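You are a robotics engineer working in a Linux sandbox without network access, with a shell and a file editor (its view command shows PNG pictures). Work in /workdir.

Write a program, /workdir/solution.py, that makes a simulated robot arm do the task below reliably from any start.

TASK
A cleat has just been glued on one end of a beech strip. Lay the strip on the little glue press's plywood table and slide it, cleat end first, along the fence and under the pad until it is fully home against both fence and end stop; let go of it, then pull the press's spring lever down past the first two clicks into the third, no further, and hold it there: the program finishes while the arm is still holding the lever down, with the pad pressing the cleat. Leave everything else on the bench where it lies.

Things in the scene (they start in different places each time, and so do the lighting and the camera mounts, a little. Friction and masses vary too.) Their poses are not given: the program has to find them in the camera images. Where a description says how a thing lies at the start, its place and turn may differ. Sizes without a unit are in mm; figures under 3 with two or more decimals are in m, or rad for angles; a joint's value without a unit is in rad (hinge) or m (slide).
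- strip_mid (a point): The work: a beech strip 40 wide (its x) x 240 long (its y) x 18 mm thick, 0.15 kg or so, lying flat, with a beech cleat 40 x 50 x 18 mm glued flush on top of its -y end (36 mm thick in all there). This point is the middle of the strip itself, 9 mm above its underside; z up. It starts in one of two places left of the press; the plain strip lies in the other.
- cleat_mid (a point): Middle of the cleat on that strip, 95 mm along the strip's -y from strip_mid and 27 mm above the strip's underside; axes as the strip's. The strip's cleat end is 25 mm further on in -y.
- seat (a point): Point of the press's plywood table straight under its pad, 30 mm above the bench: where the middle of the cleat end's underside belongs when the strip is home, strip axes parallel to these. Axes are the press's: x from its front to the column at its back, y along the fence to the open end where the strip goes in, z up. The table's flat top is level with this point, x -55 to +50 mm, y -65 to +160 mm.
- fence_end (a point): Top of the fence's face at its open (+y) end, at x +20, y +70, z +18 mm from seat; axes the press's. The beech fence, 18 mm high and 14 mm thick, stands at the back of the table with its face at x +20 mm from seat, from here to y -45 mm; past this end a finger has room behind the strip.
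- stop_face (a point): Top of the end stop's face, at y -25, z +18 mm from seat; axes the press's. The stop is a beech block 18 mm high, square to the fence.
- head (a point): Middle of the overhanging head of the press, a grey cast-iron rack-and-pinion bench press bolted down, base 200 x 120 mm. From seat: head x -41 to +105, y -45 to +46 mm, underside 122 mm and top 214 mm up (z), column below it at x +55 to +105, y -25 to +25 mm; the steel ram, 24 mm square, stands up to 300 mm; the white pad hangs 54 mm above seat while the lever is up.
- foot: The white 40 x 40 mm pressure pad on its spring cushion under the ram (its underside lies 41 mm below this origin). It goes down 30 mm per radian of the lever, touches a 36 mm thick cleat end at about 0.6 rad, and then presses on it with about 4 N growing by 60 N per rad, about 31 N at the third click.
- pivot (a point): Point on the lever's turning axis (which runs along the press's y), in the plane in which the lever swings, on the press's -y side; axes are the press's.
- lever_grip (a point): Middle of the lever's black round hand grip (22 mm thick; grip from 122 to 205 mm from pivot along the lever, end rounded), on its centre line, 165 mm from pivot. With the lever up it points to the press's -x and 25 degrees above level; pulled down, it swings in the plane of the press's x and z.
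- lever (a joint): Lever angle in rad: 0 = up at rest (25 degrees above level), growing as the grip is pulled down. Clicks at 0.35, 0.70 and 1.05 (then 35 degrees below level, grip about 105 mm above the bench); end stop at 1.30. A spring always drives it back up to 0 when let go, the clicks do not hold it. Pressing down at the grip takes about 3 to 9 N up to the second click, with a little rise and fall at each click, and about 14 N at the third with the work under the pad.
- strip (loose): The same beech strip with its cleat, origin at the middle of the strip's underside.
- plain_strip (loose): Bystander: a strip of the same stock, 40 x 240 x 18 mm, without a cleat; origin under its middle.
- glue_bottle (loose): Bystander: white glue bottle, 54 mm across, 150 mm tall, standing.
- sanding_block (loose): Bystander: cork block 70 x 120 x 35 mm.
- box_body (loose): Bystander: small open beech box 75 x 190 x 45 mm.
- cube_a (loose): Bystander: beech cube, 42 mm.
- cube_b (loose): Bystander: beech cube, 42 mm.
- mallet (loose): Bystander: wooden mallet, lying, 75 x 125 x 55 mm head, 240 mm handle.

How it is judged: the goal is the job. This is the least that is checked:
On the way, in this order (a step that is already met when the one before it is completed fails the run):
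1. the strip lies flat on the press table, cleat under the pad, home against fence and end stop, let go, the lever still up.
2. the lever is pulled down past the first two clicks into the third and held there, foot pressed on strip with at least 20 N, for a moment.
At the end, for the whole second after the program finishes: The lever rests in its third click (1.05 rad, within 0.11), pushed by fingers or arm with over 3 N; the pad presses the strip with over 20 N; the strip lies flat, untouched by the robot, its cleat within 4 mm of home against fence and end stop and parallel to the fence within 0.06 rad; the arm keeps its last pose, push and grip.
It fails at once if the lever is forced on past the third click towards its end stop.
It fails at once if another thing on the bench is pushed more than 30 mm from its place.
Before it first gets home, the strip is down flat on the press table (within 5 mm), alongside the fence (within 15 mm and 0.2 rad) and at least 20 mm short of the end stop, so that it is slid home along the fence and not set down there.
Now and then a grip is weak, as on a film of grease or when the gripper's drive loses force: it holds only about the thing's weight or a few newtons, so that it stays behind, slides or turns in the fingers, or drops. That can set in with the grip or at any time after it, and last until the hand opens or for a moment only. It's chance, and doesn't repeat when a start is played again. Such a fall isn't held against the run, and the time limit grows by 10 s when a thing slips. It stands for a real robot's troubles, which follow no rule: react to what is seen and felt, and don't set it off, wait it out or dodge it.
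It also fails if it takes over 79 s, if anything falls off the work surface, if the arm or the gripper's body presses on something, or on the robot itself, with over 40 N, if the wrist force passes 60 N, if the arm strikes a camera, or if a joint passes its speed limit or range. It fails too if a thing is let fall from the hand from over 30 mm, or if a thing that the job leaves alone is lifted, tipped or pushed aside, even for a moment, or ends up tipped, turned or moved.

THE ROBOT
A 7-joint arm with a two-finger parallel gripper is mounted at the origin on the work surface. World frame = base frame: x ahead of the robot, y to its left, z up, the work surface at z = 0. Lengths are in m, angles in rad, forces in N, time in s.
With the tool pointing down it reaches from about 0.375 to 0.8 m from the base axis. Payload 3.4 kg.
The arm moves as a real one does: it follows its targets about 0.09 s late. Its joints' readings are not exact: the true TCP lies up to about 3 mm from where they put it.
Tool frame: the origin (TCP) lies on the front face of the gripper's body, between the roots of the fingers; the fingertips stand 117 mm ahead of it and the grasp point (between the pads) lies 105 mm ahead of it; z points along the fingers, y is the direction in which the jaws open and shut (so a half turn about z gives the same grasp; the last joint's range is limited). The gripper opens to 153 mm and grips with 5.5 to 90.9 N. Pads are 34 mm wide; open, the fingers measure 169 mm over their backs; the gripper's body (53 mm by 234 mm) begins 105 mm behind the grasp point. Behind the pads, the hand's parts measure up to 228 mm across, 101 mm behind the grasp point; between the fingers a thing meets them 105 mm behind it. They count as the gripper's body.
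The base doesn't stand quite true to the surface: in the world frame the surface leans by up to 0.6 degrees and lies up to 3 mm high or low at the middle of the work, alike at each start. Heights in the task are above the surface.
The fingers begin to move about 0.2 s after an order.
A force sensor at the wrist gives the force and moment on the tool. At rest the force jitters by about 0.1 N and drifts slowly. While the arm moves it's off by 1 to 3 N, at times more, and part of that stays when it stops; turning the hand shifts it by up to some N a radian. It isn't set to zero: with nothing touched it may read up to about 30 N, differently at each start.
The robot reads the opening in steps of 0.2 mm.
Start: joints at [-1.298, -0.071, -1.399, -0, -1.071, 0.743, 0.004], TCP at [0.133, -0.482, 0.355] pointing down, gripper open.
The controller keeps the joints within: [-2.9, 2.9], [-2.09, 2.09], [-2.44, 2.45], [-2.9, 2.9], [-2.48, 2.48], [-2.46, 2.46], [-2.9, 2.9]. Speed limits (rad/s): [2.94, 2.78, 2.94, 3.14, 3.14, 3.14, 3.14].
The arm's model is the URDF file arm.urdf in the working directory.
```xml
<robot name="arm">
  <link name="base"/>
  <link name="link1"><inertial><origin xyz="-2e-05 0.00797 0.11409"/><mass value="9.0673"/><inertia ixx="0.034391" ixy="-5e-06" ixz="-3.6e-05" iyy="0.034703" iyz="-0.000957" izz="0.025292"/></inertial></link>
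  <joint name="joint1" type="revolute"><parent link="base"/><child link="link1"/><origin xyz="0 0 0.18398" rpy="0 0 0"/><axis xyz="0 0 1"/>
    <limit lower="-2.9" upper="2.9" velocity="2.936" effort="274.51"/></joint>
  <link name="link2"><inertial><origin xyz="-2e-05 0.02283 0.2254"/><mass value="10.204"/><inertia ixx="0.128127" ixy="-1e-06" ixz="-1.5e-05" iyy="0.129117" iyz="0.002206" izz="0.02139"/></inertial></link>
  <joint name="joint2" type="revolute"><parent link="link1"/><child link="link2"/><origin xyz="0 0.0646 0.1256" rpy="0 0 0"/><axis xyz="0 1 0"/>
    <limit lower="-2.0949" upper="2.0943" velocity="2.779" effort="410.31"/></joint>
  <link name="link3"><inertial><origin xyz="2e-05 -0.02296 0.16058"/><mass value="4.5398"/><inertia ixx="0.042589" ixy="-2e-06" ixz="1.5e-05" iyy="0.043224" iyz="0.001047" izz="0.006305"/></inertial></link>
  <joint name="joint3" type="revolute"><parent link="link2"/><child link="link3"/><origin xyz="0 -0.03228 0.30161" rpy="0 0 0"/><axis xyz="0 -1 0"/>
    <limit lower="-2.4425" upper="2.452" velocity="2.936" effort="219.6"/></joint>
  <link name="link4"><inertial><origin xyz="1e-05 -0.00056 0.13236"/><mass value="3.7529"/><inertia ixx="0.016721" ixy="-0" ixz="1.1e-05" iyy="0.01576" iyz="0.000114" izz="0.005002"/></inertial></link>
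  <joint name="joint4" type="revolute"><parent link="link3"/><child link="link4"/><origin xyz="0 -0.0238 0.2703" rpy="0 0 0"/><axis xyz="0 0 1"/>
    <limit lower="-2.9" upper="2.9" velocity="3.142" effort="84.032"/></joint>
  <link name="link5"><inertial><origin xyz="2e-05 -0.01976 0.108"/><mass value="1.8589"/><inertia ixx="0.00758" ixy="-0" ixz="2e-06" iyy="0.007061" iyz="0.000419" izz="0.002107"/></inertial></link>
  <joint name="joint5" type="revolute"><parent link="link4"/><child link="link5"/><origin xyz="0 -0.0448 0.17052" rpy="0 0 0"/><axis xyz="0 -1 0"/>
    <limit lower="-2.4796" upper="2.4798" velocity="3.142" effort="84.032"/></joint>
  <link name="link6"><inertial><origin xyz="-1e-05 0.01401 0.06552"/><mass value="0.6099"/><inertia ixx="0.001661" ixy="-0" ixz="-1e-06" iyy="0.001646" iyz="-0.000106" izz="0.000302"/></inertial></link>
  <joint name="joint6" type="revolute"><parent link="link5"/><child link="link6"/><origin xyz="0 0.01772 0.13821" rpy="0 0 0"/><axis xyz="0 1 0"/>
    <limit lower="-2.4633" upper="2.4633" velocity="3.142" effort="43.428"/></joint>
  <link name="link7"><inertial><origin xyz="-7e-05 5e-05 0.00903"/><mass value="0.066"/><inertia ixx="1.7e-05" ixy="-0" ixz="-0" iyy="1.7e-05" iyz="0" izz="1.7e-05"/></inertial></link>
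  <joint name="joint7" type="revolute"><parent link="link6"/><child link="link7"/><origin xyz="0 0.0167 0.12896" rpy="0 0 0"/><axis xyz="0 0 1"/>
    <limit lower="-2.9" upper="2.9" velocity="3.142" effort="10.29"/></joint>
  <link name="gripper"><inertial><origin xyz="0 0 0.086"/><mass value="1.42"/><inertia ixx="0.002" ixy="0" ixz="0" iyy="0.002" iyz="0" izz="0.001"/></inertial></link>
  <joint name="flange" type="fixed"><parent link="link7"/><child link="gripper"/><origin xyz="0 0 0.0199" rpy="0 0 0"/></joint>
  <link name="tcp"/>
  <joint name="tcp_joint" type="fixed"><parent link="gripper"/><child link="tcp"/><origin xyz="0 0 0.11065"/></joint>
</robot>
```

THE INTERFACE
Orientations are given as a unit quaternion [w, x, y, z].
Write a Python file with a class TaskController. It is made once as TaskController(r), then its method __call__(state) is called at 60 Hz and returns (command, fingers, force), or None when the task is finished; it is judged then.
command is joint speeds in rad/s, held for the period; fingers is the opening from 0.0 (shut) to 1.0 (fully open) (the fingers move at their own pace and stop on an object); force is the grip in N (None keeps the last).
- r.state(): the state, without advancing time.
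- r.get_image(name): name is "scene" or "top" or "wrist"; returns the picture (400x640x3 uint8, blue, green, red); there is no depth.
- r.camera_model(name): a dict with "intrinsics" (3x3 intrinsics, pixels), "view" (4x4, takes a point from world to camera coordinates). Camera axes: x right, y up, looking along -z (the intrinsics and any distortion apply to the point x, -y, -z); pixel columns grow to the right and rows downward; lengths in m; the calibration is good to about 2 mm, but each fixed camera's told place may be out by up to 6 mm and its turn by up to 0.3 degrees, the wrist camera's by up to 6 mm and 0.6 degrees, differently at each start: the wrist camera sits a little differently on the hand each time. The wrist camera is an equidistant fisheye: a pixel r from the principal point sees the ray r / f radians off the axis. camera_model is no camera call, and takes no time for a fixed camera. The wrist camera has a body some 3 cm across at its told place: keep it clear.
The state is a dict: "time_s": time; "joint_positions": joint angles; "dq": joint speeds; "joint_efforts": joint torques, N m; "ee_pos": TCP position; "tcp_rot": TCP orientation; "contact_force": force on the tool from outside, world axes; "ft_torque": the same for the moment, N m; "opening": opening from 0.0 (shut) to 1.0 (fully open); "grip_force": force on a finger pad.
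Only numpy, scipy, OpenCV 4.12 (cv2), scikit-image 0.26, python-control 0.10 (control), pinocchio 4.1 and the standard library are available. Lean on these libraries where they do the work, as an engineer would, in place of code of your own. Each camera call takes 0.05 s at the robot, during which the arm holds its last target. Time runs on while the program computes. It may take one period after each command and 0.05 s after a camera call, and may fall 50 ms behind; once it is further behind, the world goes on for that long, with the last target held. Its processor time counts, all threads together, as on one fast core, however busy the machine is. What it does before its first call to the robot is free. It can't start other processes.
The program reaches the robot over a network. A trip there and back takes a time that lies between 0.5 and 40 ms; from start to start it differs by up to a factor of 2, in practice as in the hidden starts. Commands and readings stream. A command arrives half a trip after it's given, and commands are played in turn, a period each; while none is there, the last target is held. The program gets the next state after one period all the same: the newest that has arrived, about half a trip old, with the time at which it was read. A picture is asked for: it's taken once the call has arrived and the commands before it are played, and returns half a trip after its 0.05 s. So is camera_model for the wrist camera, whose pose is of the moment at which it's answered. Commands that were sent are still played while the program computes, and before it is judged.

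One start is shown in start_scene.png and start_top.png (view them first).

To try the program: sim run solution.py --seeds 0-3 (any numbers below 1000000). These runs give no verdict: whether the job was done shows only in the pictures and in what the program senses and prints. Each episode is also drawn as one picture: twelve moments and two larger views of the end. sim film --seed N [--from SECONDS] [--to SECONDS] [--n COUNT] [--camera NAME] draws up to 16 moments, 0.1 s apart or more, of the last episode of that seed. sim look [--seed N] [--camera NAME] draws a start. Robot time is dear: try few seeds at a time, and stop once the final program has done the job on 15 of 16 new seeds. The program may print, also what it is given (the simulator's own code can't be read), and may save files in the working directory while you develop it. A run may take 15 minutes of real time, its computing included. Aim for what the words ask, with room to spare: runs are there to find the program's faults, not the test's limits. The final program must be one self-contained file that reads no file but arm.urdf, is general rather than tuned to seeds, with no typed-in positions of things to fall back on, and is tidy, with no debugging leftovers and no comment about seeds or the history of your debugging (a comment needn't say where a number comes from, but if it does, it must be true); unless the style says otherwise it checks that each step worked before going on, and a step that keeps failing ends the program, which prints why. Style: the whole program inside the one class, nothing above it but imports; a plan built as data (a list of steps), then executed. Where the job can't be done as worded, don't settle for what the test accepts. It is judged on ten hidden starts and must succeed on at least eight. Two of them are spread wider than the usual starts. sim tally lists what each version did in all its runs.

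```bash
cd /workdir; ls -la; sim --help; nproc; python3 --version
```

View /workdir/start_scene.png

View /workdir/start_top.png

```text
total 720
drwxr-xr-x  3 agent agent   4096 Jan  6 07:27 .
drwxr-xr-x 23 root  root    4096 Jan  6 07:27 ..
-rw-r--r--  1 agent agent   3488 Jan  1  1970 arm.urdf
drwxr-xr-x  2 agent agent   4096 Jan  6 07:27 pics
-rw-r--r--  1 agent agent 371133 Jan  1  1970 start_scene.png
-rw-r--r--  1 agent agent 345975 Jan  1  1970 start_top.png
usage: sim [-h] {run,look,film,tally} ...

positional arguments:
  {run,look,film,tally}

options:
  -h, --help            show this help message and exit
4
Python 3.13.15
```

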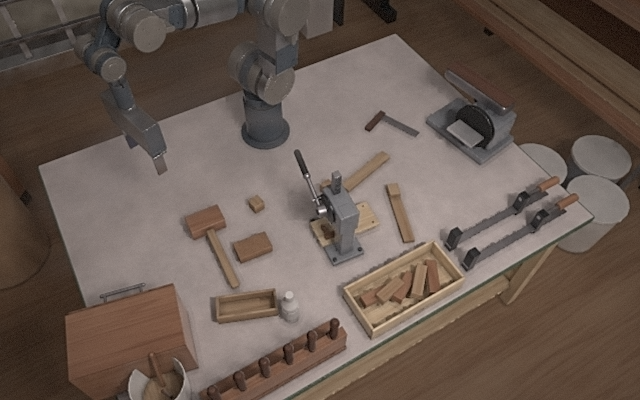

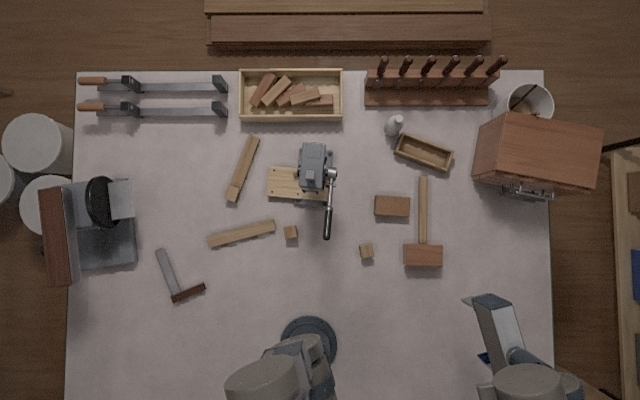

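```bash
cd /workdir; for c in run look film tally; do sim $c --help; done; ls pics; cat arm.urdf | head -5; for s in 0 1 2 3 4 5; do sim look --seed $s --camera top; done; ls pics
```

```text
usage: sim run [-h] [--seeds SEEDS] [--film] program

positional arguments:
  program

options:
  -h, --help     show this help message and exit
  --seeds SEEDS
  --film
usage: sim look [-h] [--seed SEED] [--camera CAMERA]

options:
  -h, --help       show this help message and exit
  --seed SEED
  --camera CAMERA
usage: sim film [-h] [--seed SEED] [--from START] [--to STOP] [--n N]
                [--camera CAMERA]

options:
  -h, --help       show this help message and exit
  --seed SEED
  --from START
  --to STOP
  --n N
  --camera CAMERA
usage: sim tally [-h] [program]

positional arguments:
  program

options:
  -h, --help  show this help message and exit
<robot name="arm">
  <link name="base"/>
  <link name="link1"><inertial><origin xyz="-2e-05 0.00797 0.11409"/><mass value="9.0673"/><inertia ixx="0.034391" ixy="-5e-06" ixz="-3.6e-05" iyy="0.034703" iyz="-0.000957" izz="0.025292"/></inertial></link>
  <joint name="joint1" type="revolute"><parent link="base"/><child link="link1"/><origin xyz="0 0 0.18398" rpy="0 0 0"/><axis xyz="0 0 1"/>
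    <limit lower="-2.9" upper="2.9" velocity="2.936" effort="274.51"/></joint>
picture: /workdir/pics/look_1.png
picture: /workdir/pics/look_2.png
picture: /workdir/pics/look_3.png
picture: /workdir/pics/look_4.png
picture: /workdir/pics/look_5.png
picture: /workdir/pics/look_6.png
look_1.png
look_2.png
look_3.png
look_4.png
look_5.png
look_6.png
```

```bash
cd /workdir; python3 -c "
import cv2,numpy as np
ims=[cv2.imread(f'pics/look_{i}.png') for i in range(1,7)]
print(ims[0].shape)
cv2.imwrite('m.png',np.vstack([np.hstack(ims[i:i+2]) for i in (0,2,4)]))"
```

View /workdir/m.png

```text
(400, 640, 3)
```

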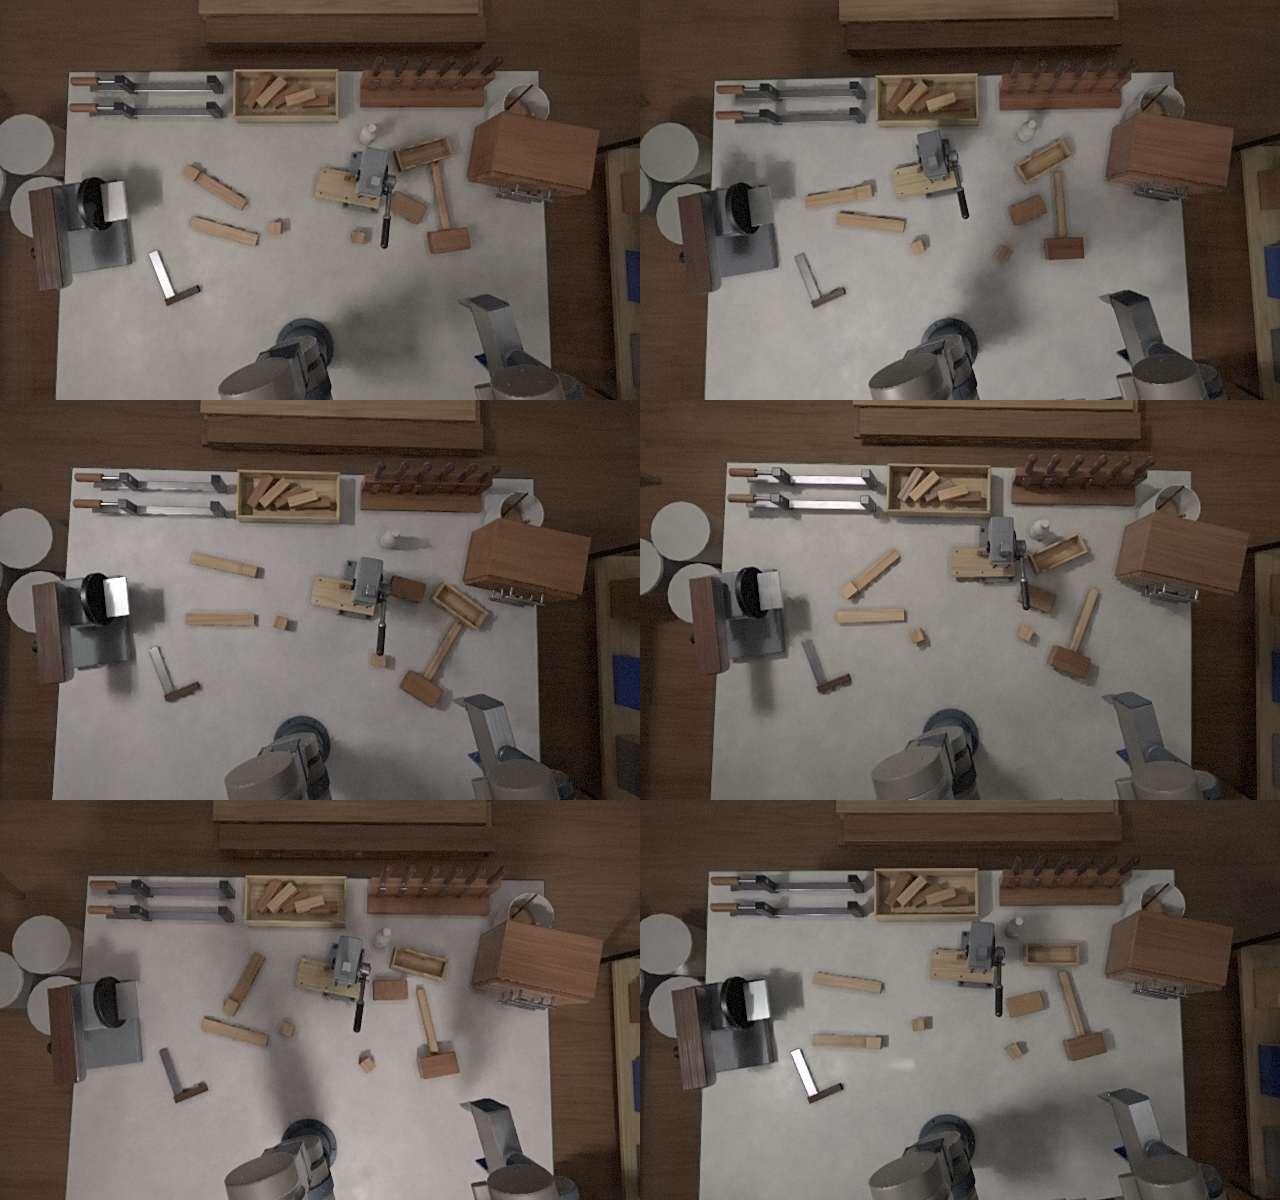

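```bash
cd /workdir; mkdir -p dev data; cat > dev/p0.py <<'E'
import numpy as np, cv2, pickle, os, sys
class TaskController:
    def __init__(s,r):
        s.r=r; np.set_printoptions(precision=4,suppress=True)
        print(os.getcwd(), sys.argv, [a for a in dir(r) if not a.startswith('_')])
    def __call__(s,st):
        print(st)
        for n in ('scene','top','wrist'):
            print(n,s.r.camera_model(n)); cv2.imwrite(f'data/p0_{n}.png',s.r.get_image(n))
        return None
E
time sim run dev/p0.py --seeds 0; ls data pics
```

```text
seed 0: ran (1.46 s)
  peaks (forces smoothed over 0.04 s; joint_speed as a share of its limit): {'wrist_N': 0.02, 'joint_speed': 0.0}
  printed:
    /workdir ['-c', '4', 'dev/p0.py'] ['Unreachable', 'camera_model', 'get_image', 'state']
    {'time_s': 0.0, 'joint_positions': array([-1.2983, -0.0705, -1.3995,  0.0001, -1.0712,  0.7427,  0.0038]), 'dq': array([-0.0023, -0.0008, -0.0018,  0.    ,  0.0009,  0.0032,  0.0004]), 'joint_efforts': array([  0.1172, -37.3129,  41.2572,  -1.3705,   3.2591,   0.0212,
             0.0276]), 'ee_pos': array([ 0.1327, -0.4818,  0.3546]), 'tcp_rot': array([-0.0005,  0.606 ,  0.7955,  0.0004]), 'contact_force': array([ 2.7142,  5.0018, -8.3643]), 'ft_torque': array([ 0.165 , -0.1763, -0.0552]), 'grip_force': 0.0, 'opening': 0.9998691955526486}
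    scene {'intrinsics': array([[506.0242,   0.    , 316.1703],
           [  0.    , 506.0242, 204.8095],
           [  0.    ,   0.    ,   1.    ]]), 'view': array([[ 0.5256,  0.8507, -0.0002, -0.2336],
           [-0.6882,  0.4254,  0.5878,  0.2689],
           [ 0.5001, -0.3088,  0.809 , -2.0728],
           [ 0.    ,  0.    ,  0.    ,  1.    ]])}
    top {'intrinsics': array([[369.972 ,   0.    , 320.7377],
           [  0.    , 369.972 , 193.8323],
           [  0.    ,   0.    ,   1.    ]]), 'view': array([[-0.0073, -1.    ,  0.0037, -0.0535],
           [ 0.9981, -0.0071,  0.0608, -0.5325],
           [-0.0608,  0.0041,  0.9981, -1.2767],
           [ 0.    ,  0.    ,  0.    ,  1.    ]])}
    wrist {'intrinsics': array([[331.368 ,   0.    , 322.2153],
           [  0.    , 331.368 , 195.225 ],
           [  0.    ,   0.    ,   1.    ]]), 'view': array([[-0.9638, -0.2667, -0.0003,  0.0151],
           [ 0.2583, -0.9334, -0.249 , -0.4517],
           [ 0.0661, -0.2401,  0.9685, -0.5764],
           [ 0.    ,  0.    ,  0.    ,  1.    ]])}
1 run
data:
p0_scene.png
p0_top.png
p0_wrist.png

pics:
look_1.png
look_2.png
look_3.png
look_4.png
look_5.png
look_6.png

real	0m6.300s
user	0m0.065s
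sys	0m0.012s
```

View /workdir/data/p0_wrist.png

```bash
cd /workdir; python3 -c "
import numpy as np
from scipy.spatial.transform import Rotation as R
np.set_printoptions(precision=4,suppress=True)
V=np.array([[-0.9638, -0.2667, -0.0003,  0.0151],[ 0.2583, -0.9334, -0.249 , -0.4517],[ 0.0661, -0.2401,  0.9685, -0.5764],[0,0,0,1]])
T=np.eye(4);T[:3,:3]=R.from_quat([0.606,0.7955,0.0004,-0.0005]).as_matrix();T[:3,3]=[0.1327,-0.4818,0.3546]
print(T);print(np.linalg.inv(T)@np.linalg.inv(V))
import cv2
a=cv2.imread('data/p0_scene.png');b=cv2.imread('data/p0_top.png')
cv2.imwrite('m.png',np.hstack([cv2.resize(a[130:290,230:430],None,fx=4,fy=4,interpolation=cv2.INTER_CUBIC),cv2.resize(b[110:270,280:440],None,fx=4,fy=4,interpolation=cv2.INTER_CUBIC)]))
"
```

View /workdir/m.png

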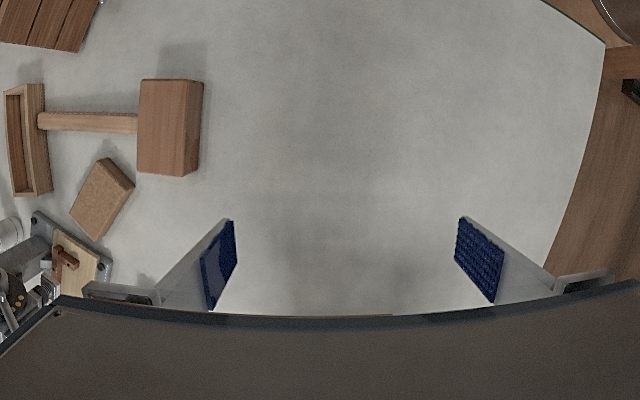

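```text
[[-0.2656  0.9641 -0.0003  0.1327]
 [ 0.9641  0.2656  0.0012 -0.4818]
 [ 0.0013  0.     -1.      0.3546]
 [ 0.      0.      0.      1.    ]]
[[-0.0011 -0.9688 -0.2478 -0.0811]
 [-1.      0.0012  0.      0.0157]
 [ 0.0003  0.2478 -0.9688 -0.0913]
 [ 0.      0.      0.      1.    ]]
```

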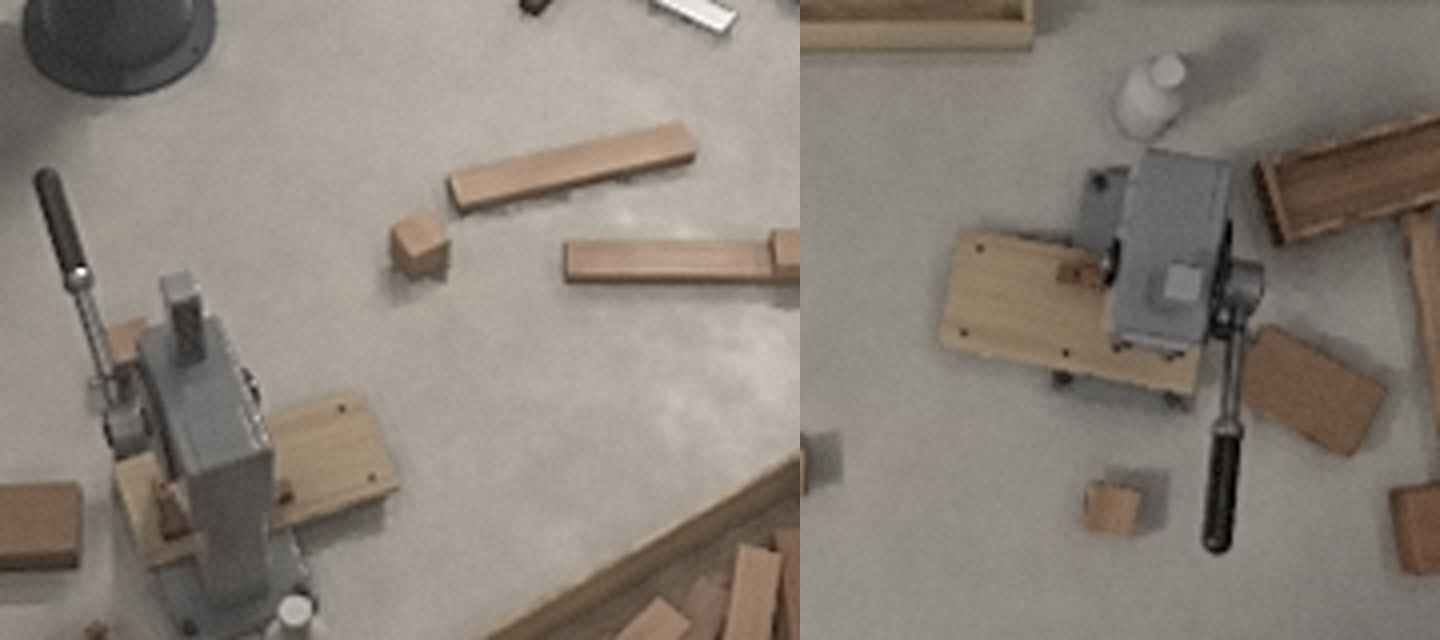

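```bash
cd /workdir; for s in $(seq 6 29); do sim look --seed $s --camera top >/dev/null; done; python3 -c "
import cv2,numpy as np
ims=[cv2.imread(f'pics/look_{i}.png')[90:310,140:470] for i in range(7,31)]
cv2.imwrite('m.png',np.vstack([np.hstack(ims[i:i+4]) for i in range(0,24,4)]))"
```

View /workdir/m.png

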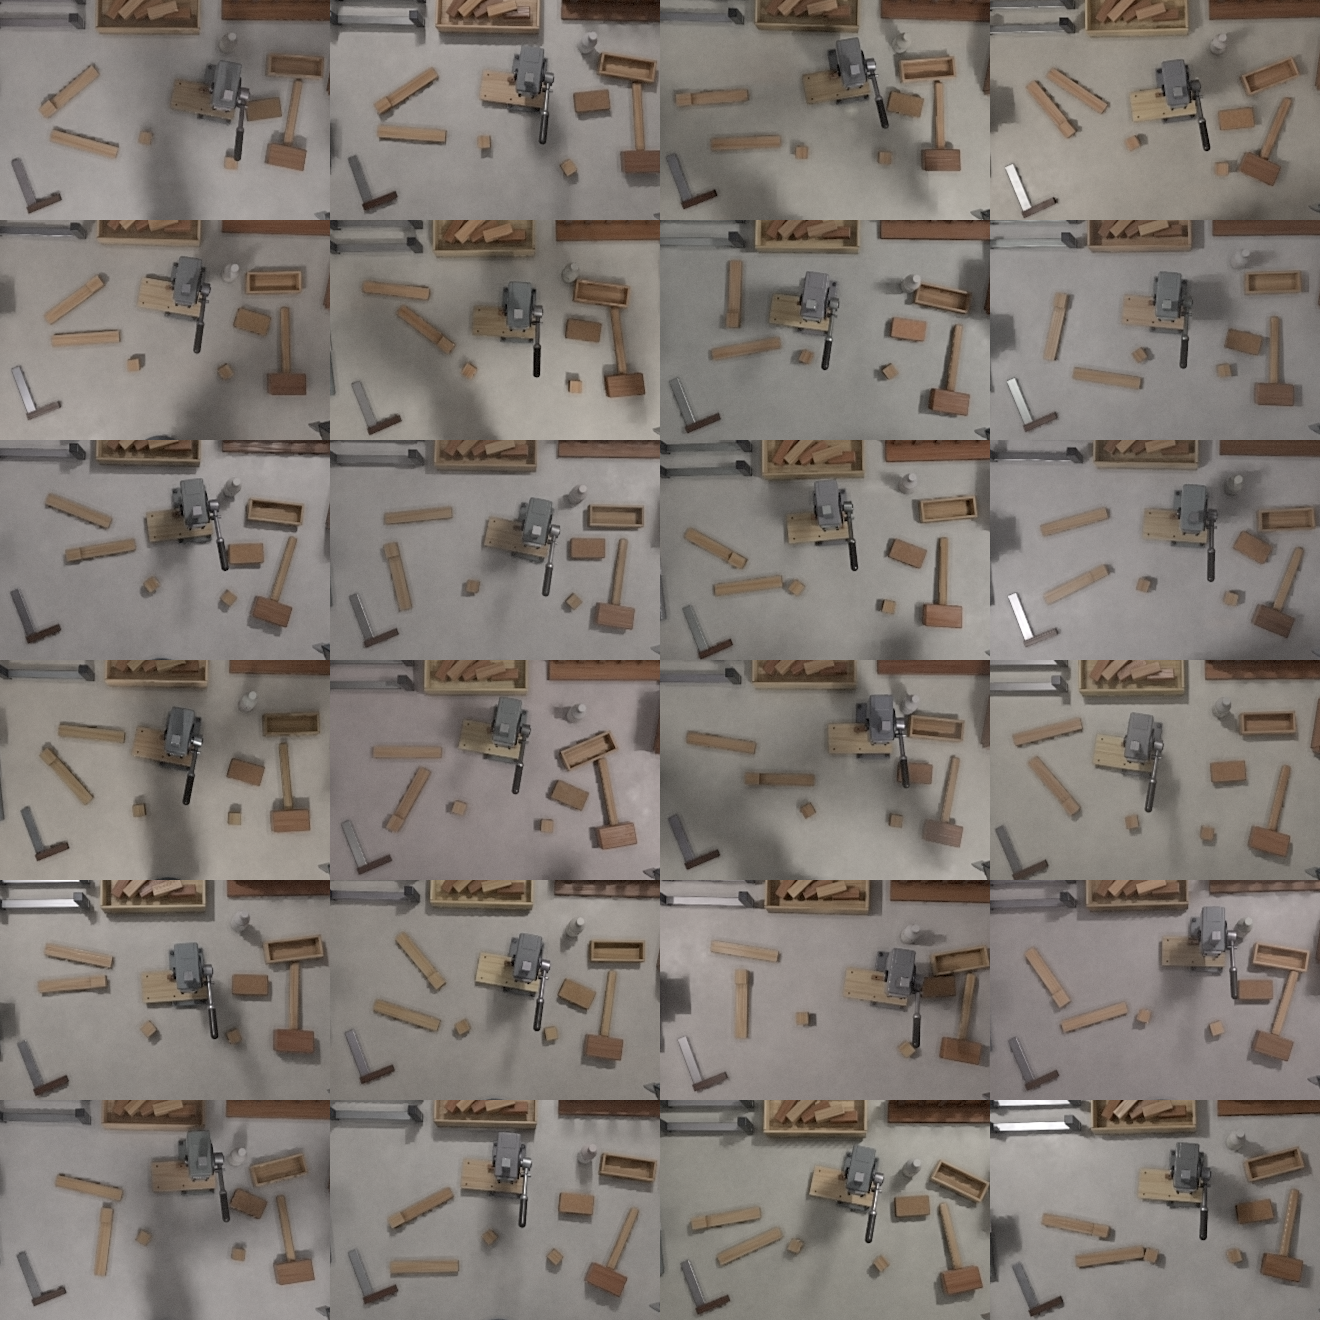

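```bash
cd /workdir; cat > dev/c0.py <<'E'
import numpy as np, cv2
from scipy.spatial.transform import Rotation as Rot
K=np.array([[369.972,0,320.7377],[0,369.972,193.8323],[0,0,1]])
V=np.array([[-0.0073,-1,0.0037,-0.0535],[0.9981,-0.0071,0.0608,-0.5325],[-0.0608,0.0041,0.9981,-1.2767],[0,0,0,1]])
out=[]
for i in (1,3,9,12,19,20,21,25):
    im=cv2.imread(f'pics/look_{i}.png')
    L=np.log(cv2.GaussianBlur(im.astype(np.float32),(0,0),0.8)+4)
    a=L[...,2]-L[...,0]; b=L[...,1]-.5*(L[...,0]+L[...,2])
    s=np.s_[90:310,140:470]
    a=a[s]-np.median(a[s]); b=b[s]-np.median(b[s])
    out.append(np.hstack([np.clip(a*300+40,0,255),np.clip(b*1000+128,0,255)]))
cv2.imwrite('m.png',np.vstack([np.hstack(out[i:i+2]) for i in range(0,8,2)]))
E
python3 dev/c0.py
```

View /workdir/m.png

```text
[ WARN:0@0.900] global loadsave.cpp:1063 imwrite_ Unsupported depth image for selected encoder is fallbacked to CV_8U.
```

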